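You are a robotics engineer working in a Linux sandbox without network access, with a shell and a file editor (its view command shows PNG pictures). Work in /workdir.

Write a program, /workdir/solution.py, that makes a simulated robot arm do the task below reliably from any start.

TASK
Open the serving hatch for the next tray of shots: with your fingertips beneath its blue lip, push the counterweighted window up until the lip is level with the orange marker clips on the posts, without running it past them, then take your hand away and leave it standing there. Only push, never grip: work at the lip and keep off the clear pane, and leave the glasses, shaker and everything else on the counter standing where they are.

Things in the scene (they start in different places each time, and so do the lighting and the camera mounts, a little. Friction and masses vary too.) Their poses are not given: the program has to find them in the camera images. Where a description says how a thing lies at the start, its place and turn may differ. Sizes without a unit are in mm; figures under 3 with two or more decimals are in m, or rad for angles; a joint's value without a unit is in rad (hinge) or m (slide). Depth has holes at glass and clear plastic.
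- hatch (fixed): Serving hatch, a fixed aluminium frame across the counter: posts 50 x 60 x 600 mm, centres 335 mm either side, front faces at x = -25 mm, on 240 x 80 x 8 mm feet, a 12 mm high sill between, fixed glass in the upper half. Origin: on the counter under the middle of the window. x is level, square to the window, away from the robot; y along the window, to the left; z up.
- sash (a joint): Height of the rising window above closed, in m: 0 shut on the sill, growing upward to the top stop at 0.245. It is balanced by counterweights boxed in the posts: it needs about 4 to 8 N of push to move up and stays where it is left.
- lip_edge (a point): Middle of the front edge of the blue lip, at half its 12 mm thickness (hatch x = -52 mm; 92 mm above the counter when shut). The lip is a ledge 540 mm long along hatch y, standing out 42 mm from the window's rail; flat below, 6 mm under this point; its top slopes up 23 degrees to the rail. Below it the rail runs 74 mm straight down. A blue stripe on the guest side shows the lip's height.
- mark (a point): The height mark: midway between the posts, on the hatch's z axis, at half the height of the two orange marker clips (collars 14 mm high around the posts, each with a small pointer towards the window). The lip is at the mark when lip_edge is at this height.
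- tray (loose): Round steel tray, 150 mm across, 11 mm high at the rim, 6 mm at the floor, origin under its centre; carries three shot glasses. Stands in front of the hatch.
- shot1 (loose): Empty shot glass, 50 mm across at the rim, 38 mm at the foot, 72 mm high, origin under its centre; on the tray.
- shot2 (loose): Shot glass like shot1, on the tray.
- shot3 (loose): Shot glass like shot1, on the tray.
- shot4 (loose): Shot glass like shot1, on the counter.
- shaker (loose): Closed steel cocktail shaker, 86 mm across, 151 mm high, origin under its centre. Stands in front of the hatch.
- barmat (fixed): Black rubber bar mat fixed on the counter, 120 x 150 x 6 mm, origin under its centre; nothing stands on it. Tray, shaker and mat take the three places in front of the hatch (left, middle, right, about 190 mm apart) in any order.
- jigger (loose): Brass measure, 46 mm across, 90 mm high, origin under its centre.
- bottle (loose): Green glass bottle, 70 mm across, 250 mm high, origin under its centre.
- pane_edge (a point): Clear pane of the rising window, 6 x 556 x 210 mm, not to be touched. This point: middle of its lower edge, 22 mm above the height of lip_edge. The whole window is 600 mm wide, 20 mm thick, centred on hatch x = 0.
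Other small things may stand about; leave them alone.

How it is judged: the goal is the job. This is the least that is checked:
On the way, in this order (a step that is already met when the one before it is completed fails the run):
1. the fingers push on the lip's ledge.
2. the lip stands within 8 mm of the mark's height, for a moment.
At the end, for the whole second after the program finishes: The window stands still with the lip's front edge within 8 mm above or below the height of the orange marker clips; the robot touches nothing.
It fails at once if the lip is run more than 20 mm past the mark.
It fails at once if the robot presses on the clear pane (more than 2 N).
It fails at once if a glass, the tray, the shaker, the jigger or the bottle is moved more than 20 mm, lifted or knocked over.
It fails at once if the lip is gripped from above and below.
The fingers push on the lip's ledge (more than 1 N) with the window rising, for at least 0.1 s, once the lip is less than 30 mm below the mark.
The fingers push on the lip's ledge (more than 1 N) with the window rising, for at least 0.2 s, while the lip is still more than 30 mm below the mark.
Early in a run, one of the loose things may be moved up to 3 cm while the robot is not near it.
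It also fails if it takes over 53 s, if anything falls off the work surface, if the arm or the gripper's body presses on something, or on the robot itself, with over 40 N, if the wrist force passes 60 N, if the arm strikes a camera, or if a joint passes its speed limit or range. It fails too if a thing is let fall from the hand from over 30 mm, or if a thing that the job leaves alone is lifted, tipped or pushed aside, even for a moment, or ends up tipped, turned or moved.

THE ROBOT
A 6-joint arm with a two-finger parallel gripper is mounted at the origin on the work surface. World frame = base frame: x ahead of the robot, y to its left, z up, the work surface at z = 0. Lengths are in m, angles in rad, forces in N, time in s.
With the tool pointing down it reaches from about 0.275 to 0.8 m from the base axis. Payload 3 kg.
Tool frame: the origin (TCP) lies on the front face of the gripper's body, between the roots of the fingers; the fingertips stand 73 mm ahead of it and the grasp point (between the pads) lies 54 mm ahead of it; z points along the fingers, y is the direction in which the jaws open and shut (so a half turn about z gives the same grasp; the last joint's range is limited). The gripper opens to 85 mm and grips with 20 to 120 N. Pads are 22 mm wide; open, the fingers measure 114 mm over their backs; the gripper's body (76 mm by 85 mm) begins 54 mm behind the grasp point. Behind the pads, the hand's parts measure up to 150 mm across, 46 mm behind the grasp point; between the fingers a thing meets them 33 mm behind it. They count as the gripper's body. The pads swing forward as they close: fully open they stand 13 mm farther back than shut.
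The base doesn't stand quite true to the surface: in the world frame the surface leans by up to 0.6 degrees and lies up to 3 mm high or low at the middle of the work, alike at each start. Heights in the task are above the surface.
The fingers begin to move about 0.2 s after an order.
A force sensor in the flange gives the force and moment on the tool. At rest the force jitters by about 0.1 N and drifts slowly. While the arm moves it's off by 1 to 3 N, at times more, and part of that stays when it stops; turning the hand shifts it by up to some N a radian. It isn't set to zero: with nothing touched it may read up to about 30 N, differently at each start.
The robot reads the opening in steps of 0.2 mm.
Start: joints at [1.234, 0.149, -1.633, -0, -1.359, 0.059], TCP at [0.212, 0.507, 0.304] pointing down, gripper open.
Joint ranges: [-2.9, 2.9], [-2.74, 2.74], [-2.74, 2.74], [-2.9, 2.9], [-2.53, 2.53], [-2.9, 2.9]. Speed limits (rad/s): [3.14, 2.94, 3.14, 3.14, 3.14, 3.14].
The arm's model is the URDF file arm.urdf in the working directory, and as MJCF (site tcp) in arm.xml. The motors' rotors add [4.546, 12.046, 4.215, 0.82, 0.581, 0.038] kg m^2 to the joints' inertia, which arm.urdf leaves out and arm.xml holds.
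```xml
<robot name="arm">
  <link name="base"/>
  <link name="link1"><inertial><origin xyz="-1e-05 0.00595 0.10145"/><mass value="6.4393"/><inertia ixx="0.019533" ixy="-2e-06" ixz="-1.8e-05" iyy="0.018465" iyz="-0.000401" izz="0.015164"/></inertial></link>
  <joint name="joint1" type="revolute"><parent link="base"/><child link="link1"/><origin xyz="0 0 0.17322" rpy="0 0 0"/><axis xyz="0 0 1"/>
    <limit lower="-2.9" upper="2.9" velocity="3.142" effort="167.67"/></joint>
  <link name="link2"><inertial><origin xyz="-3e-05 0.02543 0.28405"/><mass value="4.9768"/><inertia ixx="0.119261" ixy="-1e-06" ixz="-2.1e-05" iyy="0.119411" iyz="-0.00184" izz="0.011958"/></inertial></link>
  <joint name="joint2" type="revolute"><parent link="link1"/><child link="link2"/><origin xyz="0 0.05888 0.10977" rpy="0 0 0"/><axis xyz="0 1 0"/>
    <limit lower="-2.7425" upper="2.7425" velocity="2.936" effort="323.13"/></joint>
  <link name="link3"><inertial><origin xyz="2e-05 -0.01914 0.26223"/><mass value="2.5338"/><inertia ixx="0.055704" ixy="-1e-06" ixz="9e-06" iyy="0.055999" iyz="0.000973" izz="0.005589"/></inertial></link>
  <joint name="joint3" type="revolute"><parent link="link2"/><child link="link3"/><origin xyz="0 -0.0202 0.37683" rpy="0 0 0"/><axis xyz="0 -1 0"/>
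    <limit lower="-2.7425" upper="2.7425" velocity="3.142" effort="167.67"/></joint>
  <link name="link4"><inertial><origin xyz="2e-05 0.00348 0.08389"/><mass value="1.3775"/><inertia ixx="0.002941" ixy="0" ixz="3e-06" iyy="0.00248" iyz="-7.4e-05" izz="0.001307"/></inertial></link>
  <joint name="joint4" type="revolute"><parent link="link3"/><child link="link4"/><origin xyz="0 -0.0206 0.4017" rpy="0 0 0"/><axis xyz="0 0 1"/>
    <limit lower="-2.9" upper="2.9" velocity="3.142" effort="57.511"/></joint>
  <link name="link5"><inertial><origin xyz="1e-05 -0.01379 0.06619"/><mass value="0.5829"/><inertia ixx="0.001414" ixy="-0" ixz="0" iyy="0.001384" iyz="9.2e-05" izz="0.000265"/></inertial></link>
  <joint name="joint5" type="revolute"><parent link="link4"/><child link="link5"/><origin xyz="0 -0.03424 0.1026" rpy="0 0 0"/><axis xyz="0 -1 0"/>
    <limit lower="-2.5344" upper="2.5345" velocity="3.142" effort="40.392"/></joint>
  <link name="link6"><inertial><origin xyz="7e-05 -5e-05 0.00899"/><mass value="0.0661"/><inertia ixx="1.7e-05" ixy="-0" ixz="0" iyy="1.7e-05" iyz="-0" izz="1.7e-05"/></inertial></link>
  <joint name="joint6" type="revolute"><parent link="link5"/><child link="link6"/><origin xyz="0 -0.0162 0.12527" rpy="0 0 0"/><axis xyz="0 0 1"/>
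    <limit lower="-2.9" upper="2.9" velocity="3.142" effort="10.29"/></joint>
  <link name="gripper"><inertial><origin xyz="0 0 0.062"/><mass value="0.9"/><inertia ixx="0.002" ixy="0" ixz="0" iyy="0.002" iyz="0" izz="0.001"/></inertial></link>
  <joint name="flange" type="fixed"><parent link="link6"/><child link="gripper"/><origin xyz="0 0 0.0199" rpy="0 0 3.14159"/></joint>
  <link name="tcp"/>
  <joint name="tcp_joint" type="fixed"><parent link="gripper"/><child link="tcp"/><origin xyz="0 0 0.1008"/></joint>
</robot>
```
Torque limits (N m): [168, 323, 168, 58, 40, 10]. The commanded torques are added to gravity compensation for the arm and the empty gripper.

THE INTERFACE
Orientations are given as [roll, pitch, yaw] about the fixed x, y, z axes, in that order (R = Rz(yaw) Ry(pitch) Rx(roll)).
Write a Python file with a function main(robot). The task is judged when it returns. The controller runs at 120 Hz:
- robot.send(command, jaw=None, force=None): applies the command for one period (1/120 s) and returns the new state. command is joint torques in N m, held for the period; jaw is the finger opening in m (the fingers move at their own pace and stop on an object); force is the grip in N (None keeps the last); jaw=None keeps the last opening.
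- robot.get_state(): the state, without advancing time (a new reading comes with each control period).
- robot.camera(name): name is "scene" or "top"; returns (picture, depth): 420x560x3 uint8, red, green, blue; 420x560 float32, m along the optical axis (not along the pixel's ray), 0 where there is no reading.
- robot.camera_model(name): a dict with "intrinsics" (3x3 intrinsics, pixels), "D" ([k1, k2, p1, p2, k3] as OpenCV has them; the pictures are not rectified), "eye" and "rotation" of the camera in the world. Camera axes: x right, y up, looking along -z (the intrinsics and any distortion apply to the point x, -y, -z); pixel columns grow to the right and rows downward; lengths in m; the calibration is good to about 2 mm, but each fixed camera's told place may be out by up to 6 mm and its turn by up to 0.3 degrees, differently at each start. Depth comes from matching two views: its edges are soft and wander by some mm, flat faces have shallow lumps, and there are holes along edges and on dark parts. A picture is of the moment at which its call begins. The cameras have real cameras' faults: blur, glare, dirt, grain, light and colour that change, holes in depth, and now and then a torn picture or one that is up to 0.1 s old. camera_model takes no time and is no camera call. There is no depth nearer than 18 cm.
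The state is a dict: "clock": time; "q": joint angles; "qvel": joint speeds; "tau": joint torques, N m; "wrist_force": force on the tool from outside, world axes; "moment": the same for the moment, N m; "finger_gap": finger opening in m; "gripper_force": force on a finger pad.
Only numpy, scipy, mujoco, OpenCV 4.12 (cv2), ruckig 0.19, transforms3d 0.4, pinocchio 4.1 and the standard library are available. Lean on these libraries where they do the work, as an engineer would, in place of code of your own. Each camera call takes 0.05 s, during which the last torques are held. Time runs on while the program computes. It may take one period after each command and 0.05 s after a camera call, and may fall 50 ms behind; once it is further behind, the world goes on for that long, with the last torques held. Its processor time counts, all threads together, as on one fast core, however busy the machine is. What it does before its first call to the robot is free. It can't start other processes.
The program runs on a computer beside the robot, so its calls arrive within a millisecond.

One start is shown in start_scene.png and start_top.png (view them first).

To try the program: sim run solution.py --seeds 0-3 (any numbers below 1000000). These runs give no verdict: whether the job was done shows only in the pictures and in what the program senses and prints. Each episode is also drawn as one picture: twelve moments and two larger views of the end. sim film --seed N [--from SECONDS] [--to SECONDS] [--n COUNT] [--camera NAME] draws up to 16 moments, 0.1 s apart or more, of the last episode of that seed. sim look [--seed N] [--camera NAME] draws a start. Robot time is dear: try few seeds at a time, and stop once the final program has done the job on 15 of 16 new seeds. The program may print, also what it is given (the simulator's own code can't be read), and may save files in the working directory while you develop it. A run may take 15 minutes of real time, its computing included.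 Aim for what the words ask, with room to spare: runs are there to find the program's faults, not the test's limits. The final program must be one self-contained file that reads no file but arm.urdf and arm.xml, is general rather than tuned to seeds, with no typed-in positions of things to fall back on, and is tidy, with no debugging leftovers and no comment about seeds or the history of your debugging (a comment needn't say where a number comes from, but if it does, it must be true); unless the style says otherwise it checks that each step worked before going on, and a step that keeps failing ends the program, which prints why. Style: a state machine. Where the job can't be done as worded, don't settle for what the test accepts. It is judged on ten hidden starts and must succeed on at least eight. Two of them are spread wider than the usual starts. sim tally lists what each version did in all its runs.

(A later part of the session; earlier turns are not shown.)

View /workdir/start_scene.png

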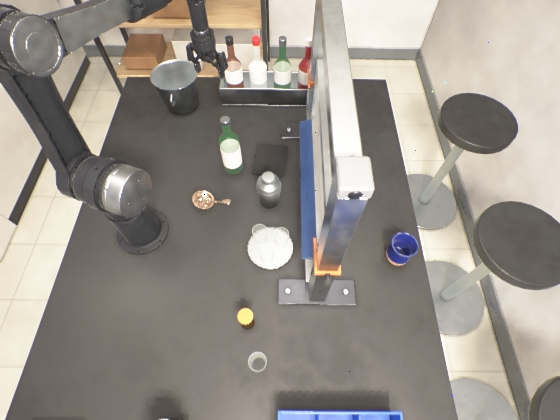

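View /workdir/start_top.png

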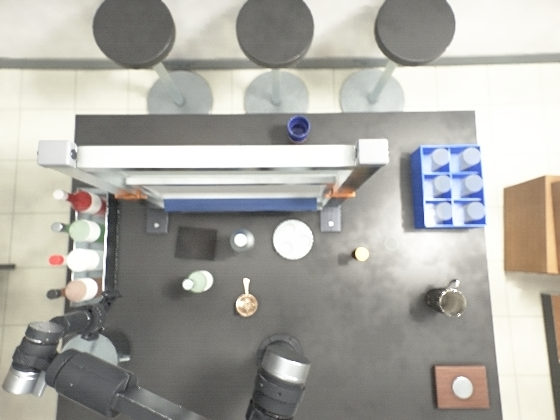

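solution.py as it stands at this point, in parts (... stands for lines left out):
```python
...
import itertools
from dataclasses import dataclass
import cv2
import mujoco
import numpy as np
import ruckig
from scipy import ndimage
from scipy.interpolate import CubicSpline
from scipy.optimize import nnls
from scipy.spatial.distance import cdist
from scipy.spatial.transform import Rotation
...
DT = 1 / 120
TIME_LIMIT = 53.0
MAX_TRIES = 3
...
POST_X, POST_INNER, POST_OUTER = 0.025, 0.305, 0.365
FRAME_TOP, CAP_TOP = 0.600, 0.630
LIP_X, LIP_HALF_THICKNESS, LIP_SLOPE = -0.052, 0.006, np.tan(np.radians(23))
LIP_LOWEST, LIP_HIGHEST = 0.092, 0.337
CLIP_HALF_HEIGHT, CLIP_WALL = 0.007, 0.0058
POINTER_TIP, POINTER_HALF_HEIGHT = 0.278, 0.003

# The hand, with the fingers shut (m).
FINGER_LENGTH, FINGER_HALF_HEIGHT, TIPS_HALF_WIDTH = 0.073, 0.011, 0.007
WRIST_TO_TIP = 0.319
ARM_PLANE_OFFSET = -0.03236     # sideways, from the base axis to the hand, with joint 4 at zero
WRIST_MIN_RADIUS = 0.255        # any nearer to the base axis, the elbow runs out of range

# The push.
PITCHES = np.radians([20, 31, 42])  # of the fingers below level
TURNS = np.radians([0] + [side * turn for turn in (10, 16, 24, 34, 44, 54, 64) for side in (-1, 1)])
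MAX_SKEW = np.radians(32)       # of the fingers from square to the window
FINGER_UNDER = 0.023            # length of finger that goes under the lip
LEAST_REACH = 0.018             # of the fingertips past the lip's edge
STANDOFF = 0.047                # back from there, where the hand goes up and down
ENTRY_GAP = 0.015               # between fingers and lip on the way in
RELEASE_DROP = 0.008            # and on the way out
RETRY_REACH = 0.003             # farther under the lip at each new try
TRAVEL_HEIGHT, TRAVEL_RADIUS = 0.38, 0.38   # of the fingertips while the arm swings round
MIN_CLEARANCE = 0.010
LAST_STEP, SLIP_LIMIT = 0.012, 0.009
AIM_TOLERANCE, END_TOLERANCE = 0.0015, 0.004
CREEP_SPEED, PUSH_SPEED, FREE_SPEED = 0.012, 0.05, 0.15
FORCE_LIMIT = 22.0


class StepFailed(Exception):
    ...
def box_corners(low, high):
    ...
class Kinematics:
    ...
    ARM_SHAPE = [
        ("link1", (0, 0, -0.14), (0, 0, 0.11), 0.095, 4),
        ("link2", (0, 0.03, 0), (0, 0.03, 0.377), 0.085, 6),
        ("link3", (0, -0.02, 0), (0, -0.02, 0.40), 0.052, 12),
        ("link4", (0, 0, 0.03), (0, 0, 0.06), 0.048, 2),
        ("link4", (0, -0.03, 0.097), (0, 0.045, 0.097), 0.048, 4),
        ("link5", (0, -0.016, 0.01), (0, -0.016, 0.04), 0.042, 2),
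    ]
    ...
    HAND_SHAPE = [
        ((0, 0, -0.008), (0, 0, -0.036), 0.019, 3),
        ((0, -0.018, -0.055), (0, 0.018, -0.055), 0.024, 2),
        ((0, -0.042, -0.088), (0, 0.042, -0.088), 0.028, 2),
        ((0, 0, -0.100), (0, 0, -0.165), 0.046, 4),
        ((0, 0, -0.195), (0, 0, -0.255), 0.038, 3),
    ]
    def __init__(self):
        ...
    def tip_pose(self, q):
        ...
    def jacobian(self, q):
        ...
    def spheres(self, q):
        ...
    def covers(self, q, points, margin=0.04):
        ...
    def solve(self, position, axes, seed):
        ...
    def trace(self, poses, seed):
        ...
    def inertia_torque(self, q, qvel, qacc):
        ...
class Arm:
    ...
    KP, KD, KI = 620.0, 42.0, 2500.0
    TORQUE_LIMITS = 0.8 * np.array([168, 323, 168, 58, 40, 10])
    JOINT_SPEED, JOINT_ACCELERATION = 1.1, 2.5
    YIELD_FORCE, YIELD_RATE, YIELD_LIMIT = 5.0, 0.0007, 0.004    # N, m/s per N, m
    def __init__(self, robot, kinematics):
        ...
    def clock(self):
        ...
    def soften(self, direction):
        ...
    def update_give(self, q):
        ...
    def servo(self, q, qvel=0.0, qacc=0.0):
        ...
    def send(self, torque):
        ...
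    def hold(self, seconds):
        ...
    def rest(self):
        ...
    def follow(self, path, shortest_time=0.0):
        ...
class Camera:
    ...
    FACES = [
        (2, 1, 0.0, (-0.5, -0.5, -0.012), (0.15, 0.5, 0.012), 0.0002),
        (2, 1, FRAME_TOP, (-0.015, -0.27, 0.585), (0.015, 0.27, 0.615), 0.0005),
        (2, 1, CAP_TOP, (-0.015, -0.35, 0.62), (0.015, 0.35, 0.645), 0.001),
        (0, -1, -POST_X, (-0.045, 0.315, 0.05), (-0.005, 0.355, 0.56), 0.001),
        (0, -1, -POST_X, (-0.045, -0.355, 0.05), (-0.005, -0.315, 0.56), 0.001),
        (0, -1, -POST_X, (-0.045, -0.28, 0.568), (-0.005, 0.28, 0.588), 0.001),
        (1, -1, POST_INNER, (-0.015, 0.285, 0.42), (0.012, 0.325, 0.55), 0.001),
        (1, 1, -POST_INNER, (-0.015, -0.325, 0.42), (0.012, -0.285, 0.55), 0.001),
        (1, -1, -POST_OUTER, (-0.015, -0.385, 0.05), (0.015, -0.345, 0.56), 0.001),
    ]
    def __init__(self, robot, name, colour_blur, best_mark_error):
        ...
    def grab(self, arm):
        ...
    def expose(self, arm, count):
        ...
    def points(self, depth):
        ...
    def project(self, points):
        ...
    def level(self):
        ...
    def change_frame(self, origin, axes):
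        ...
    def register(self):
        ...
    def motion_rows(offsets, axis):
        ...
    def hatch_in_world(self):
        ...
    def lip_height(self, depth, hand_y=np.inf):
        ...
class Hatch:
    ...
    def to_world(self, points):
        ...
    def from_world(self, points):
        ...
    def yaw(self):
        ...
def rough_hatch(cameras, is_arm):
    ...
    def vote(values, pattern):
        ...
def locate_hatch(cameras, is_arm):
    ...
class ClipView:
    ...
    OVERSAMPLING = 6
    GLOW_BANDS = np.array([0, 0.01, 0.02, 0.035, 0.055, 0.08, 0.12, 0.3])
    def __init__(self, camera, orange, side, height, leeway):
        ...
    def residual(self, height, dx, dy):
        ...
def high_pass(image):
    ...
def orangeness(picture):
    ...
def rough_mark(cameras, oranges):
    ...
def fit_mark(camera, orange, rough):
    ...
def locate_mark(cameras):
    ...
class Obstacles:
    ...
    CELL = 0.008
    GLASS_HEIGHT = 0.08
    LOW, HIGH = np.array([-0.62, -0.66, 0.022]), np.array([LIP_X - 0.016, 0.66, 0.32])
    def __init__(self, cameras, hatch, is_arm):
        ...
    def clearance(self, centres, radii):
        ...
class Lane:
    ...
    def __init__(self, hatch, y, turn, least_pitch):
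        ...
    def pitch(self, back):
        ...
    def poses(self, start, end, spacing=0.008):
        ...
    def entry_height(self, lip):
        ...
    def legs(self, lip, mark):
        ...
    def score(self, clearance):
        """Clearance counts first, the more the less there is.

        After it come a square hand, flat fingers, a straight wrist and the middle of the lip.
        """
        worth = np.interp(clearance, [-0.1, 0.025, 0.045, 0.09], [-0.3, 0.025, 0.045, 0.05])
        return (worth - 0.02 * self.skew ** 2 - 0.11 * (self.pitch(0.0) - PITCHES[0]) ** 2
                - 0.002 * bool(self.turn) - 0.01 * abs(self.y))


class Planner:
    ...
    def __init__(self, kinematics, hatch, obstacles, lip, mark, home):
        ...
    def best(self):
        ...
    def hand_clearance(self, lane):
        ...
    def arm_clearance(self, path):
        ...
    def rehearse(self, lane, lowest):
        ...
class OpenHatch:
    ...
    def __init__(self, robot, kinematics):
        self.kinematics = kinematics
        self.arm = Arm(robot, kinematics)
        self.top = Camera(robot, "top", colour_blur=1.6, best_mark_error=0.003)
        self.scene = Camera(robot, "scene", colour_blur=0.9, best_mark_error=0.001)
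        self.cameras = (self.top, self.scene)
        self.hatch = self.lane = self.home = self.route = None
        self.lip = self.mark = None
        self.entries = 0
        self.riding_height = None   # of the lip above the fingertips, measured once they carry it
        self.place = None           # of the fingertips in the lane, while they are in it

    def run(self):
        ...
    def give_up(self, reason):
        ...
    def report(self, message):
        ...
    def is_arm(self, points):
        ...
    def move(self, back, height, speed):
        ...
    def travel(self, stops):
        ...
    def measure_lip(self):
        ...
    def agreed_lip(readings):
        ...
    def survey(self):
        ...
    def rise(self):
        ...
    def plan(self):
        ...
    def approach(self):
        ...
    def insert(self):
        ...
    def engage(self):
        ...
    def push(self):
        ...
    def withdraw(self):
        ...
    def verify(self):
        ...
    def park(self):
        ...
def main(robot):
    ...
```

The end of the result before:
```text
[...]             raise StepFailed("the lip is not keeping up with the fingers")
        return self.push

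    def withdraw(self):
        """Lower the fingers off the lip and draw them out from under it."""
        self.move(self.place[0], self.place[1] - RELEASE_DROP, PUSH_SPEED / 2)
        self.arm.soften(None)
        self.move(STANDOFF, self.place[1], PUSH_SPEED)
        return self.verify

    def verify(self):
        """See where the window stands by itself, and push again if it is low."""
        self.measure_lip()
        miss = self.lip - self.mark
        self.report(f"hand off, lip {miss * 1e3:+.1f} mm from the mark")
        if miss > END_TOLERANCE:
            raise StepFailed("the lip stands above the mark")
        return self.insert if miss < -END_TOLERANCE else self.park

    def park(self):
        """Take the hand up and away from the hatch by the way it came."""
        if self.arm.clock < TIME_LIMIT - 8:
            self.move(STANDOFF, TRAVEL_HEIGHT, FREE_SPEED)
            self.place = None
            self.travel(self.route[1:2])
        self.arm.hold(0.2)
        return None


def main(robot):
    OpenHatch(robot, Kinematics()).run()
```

```bash
cd /workdir; python3 - <<'E'
s=open('solution.py').read()
s=s.replace("# any nearer to the base axis, the elbow runs out of range","# from the base axis; keeps the elbow inside its range")
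s=s.replace('''        self.top = Camera(robot, "top", colour_blur=1.6, best_mark_error=0.003)
        self.scene = Camera(robot, "scene", colour_blur=0.9, best_mark_error=0.001)
        self.cameras = (self.top, self.scene)
''','''        self.cameras = (Camera(robot, "top", colour_blur=1.6, best_mark_error=0.003),
                        Camera(robot, "scene", colour_blur=0.9, best_mark_error=0.001))
''')
s=s.replace("Clearance counts first, the more the less there is.","Clearance counts first, and most where it is scarce.")
s=s.replace("LAST_STEP, SLIP_LIMIT = 0.012, 0.009","LAST_STEP = 0.012               # left for a slow final push\nSLIP_LIMIT = 0.009              # by which the lip may fall behind the fingers")
s=s.replace("TURNS = np.radians([0] + [side","# Of the hand, away from the arm's own plane.\nTURNS = np.radians([0] + [side")
open('solution.py','w').write(s)
E
sim run solution.py --seeds 200-207 | grep -v "^  printed"
```

```text
seed 200: ran (29.2 s, 0.75 s of it while the program computed)
  peaks (forces smoothed over 0.04 s; joint_speed as a share of its limit): {'wrist_N': 13.9, 'joint_speed': 0.35}
    [  1.7 s] lip at 93.8 mm, mark at 245.6 +/- 1.1 mm
    [  4.3 s] lane at y = 220 mm, 18 deg from square, 45 mm clear
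    [ 15.1 s] lip engaged at 99.3 mm
    [ 18.9 s] pushed 134.3 mm, lip at 233.7 mm
    [ 21.0 s] pushed 11.8 mm, lip at 245.4 mm
    [ 24.0 s] hand off, lip +0.5 mm from the mark
    [ 27.9 s] done
seed 201: ran (27.11 s, 0.71 s of it while the program computed)
  peaks (forces smoothed over 0.04 s; joint_speed as a share of its limit): {'wrist_N': 9.47, 'joint_speed': 0.35}
    [  1.7 s] lip at 135.6 mm, mark at 191.0 +/- 1.3 mm
    [  4.3 s] lane at y = 20 mm, 16 deg from square, 56 mm clear
    [ 14.7 s] lip engaged at 140.2 mm
    [ 16.6 s] pushed 38.8 mm, lip at 179.4 mm
    [ 18.7 s] pushed 11.6 mm, lip at 190.6 mm
    [ 21.8 s] hand off, lip -0.3 mm from the mark
    [ 25.8 s] done
seed 202: ran (29.29 s, 0.96 s of it while the program computed)
  peaks (forces smoothed over 0.04 s; joint_speed as a share of its limit): {'wrist_N': 11.16, 'joint_speed': 0.38}
    [  1.9 s] lip at 101.0 mm, mark at 251.3 +/- 1.3 mm
    [  4.5 s] lane at y = -160 mm, -2 deg from square, 46 mm clear
    [ 15.6 s] lip engaged at 103.5 mm
    [ 19.4 s] pushed 135.8 mm, lip at 239.6 mm
    [ 21.5 s] pushed 11.6 mm, lip at 251.2 mm
    [ 24.4 s] hand off, lip +0.1 mm from the mark
    [ 28.0 s] done
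seed 203: ran (29.07 s, 0.72 s of it while the program computed)
  peaks (forces smoothed over 0.04 s; joint_speed as a share of its limit): {'wrist_N': 13.5, 'joint_speed': 0.35}
    [  1.7 s] lip at 125.9 mm, mark at 259.1 +/- 1.7 mm
    [  4.3 s] lane at y = -200 mm, -20 deg from square, 42 mm clear
    [ 15.6 s] lip engaged at 131.6 mm
    [ 19.0 s] pushed 115.5 mm, lip at 248.6 mm
    [ 21.0 s] pushed 10.5 mm, lip at 259.0 mm
    [ 24.0 s] hand off, lip +0.1 mm from the mark
    [ 27.8 s] done
seed 204: ran (27.17 s, 0.6 s of it while the program computed)
  peaks (forces smoothed over 0.04 s; joint_speed as a share of its limit): {'wrist_N': 11.43, 'joint_speed': 0.35}
    [  1.6 s] lip at 138.9 mm, mark at 180.3 +/- 1.4 mm
    [  4.2 s] lane at y = 20 mm, 13 deg from square, 65 mm clear
    [ 14.9 s] lip engaged at 141.5 mm
    [ 16.6 s] pushed 26.9 mm, lip at 169.4 mm
    [ 18.6 s] pushed 11.0 mm, lip at 180.2 mm
    [ 21.5 s] hand off, lip -0.1 mm from the mark
    [ 25.9 s] done
seed 205: ran (29.03 s, 0.94 s of it while the program computed)
  peaks (forces smoothed over 0.04 s; joint_speed as a share of its limit): {'wrist_N': 13.95, 'joint_speed': 0.35}
    [  1.8 s] lip at 110.3 mm, mark at 236.3 +/- 1.4 mm
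    [  4.5 s] lane at y = 240 mm, 22 deg from square, 74 mm clear
    [ 15.3 s] lip engaged at 117.0 mm
    [ 18.6 s] pushed 107.3 mm, lip at 224.0 mm
    [ 20.8 s] pushed 12.3 mm, lip at 238.0 mm
    [ 23.7 s] hand off, lip +2.1 mm from the mark
    [ 27.7 s] done
seed 206: ran (31.21 s, 0.69 s of it while the program computed)
  peaks (forces smoothed over 0.04 s; joint_speed as a share of its limit): {'wrist_N': 11.35, 'joint_speed': 0.35}
    [  1.7 s] lip at 123.0 mm, mark at 290.7 +/- 1.1 mm
    [  4.2 s] lane at y = 160 mm, -6 deg from square, 57 mm clear
    [ 17.0 s] lip engaged at 133.1 mm
    [ 21.0 s] pushed 145.6 mm, lip at 278.0 mm
    [ 23.2 s] pushed 12.7 mm, lip at 290.7 mm
    [ 26.1 s] hand off, lip -0.1 mm from the mark
    [ 29.9 s] done
seed 207: ran (29.89 s, 0.78 s of it while the program computed)
  peaks (forces smoothed over 0.04 s; joint_speed as a share of its limit): {'wrist_N': 10.73, 'joint_speed': 0.38}
    [  1.8 s] lip at 124.1 mm, mark at 291.2 +/- 1.4 mm
    [  4.3 s] lane at y = -200 mm, 1 deg from square, 44 mm clear
    [ 15.7 s] lip engaged at 129.0 mm
    [ 19.9 s] pushed 150.3 mm, lip at 279.7 mm
    [ 22.0 s] pushed 11.5 mm, lip at 290.4 mm
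    [ 24.9 s] hand off, lip -0.5 mm from the mark
    [ 28.6 s] done
seed 200 drawn, picture: /workdir/pics/film_58_200.png
seed 201 drawn, picture: /workdir/pics/film_58_201.png
seed 202 drawn, picture: /workdir/pics/film_58_202.png
seed 203 drawn, picture: /workdir/pics/film_58_203.png
seed 204 drawn, picture: /workdir/pics/film_58_204.png
seed 205 drawn, picture: /workdir/pics/film_58_205.png
seed 206 drawn, picture: /workdir/pics/film_58_206.png
seed 207 drawn, picture: /workdir/pics/film_58_207.png
8 run
```

```bash
cd /workdir; sim run solution.py --seeds 208-215 | grep -E "ran|stopped|peaks|lane|fail|giving|hand off|done|mark at"; cat > fm.py <<'E'
import cv2,glob,numpy as np
T=[];E=[]
for s in range(200,216):
    im=cv2.imread(sorted(glob.glob(f'pics/film_*_{s}.png'))[-1]); a=im[0:225,0:300]; b=im[450:675,900:1200]
    g=lambda x:(lambda y:np.clip(y/np.median(y)*100,0,255))(x.astype('f4').mean(2))
    t=cv2.resize(np.dstack([g(a),g(a),g(b)]).astype('u1')[20:215,70:230],None,fx=2.6,fy=2.6,interpolation=cv2.INTER_CUBIC); cv2.putText(t,str(s),(5,490),0,.8,(0,255,255),2); T.append(t)
    e=im[675+60:675+300,30:530].copy(); cv2.putText(e,str(s),(5,230),0,.8,(0,255,255),2); E.append(e)
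for n,X in(('c0',T),('c1',E)): cv2.imwrite(n+'.png',np.vstack([np.hstack(X[i:i+4]) for i in range(0,16,4)]))
E
python3 fm.py
```

View /workdir/c0.png

View /workdir/c1.png

```text
seed 208: ran (28.75 s, 0.53 s of it while the program computed)
  peaks (forces smoothed over 0.04 s; joint_speed as a share of its limit): {'wrist_N': 11.14, 'joint_speed': 0.35}
    [  1.6 s] lip at 104.1 mm, mark at 290.2 +/- 1.3 mm
    [  4.1 s] lane at y = 20 mm, 8 deg from square, 54 mm clear
    [ 24.3 s] hand off, lip +0.2 mm from the mark
    [ 27.4 s] done
seed 209: ran (29.98 s, 0.69 s of it while the program computed)
  peaks (forces smoothed over 0.04 s; joint_speed as a share of its limit): {'wrist_N': 11.66, 'joint_speed': 0.35}
    [  1.7 s] lip at 95.7 mm, mark at 279.9 +/- 1.4 mm
    [  4.2 s] lane at y = 20 mm, 9 deg from square, 67 mm clear
    [ 24.9 s] hand off, lip -0.5 mm from the mark
    [ 28.7 s] done
seed 210: ran (28.07 s, 0.61 s of it while the program computed)
  peaks (forces smoothed over 0.04 s; joint_speed as a share of its limit): {'wrist_N': 9.84, 'joint_speed': 0.35}
    [  1.6 s] lip at 131.3 mm, mark at 230.0 +/- 2.1 mm
    [  4.2 s] lane at y = 220 mm, -2 deg from square, 92 mm clear
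    [ 22.5 s] hand off, lip +0.5 mm from the mark
    [ 26.8 s] done
seed 211: ran (31.99 s, 0.67 s of it while the program computed)
  peaks (forces smoothed over 0.04 s; joint_speed as a share of its limit): {'wrist_N': 11.23, 'joint_speed': 0.35}
    [  1.7 s] lip at 95.7 mm, mark at 301.2 +/- 1.2 mm
    [  4.2 s] lane at y = -20 mm, -5 deg from square, 63 mm clear
    [ 27.1 s] hand off, lip -0.1 mm from the mark
    [ 30.7 s] done
seed 212: ran (30.37 s, 0.44 s of it while the program computed)
  peaks (forces smoothed over 0.04 s; joint_speed as a share of its limit): {'wrist_N': 10.41, 'joint_speed': 0.35}
    [  1.5 s] lip at 102.5 mm, mark at 311.4 +/- 1.4 mm
    [  4.0 s] lane at y = -220 mm, -18 deg from square, 43 mm clear
    [ 25.5 s] hand off, lip -0.4 mm from the mark
    [ 29.1 s] done
seed 213: ran (31.45 s, 0.87 s of it while the program computed)
  peaks (forces smoothed over 0.04 s; joint_speed as a share of its limit): {'wrist_N': 11.71, 'joint_speed': 0.35}
    [  1.9 s] lip at 103.7 mm, mark at 289.4 +/- 1.5 mm
    [  4.4 s] lane at y = 240 mm, 27 deg from square, 54 mm clear
    [ 26.5 s] hand off, lip -0.6 mm from the mark
    [ 30.1 s] done
seed 214: ran (31.69 s, 0.88 s of it while the program computed)
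  peaks (forces smoothed over 0.04 s; joint_speed as a share of its limit): {'wrist_N': 9.94, 'joint_speed': 0.35}
    [  1.9 s] lip at 113.2 mm, mark at 305.1 +/- 1.3 mm
    [  4.4 s] lane at y = -220 mm, -18 deg from square, 39 mm clear
    [ 27.4 s] hand off, lip -0.1 mm from the mark
    [ 30.4 s] done
seed 215: ran (29.97 s, 0.78 s of it while the program computed)
  peaks (forces smoothed over 0.04 s; joint_speed as a share of its limit): {'wrist_N': 8.07, 'joint_speed': 0.35}
    [  1.8 s] lip at 134.9 mm, mark at 235.3 +/- 1.7 mm
    [  4.3 s] lane at y = -180 mm, -9 deg from square, 50 mm clear
    [ 24.0 s] hand off, lip +0.1 mm from the mark
    [ 28.7 s] done
```

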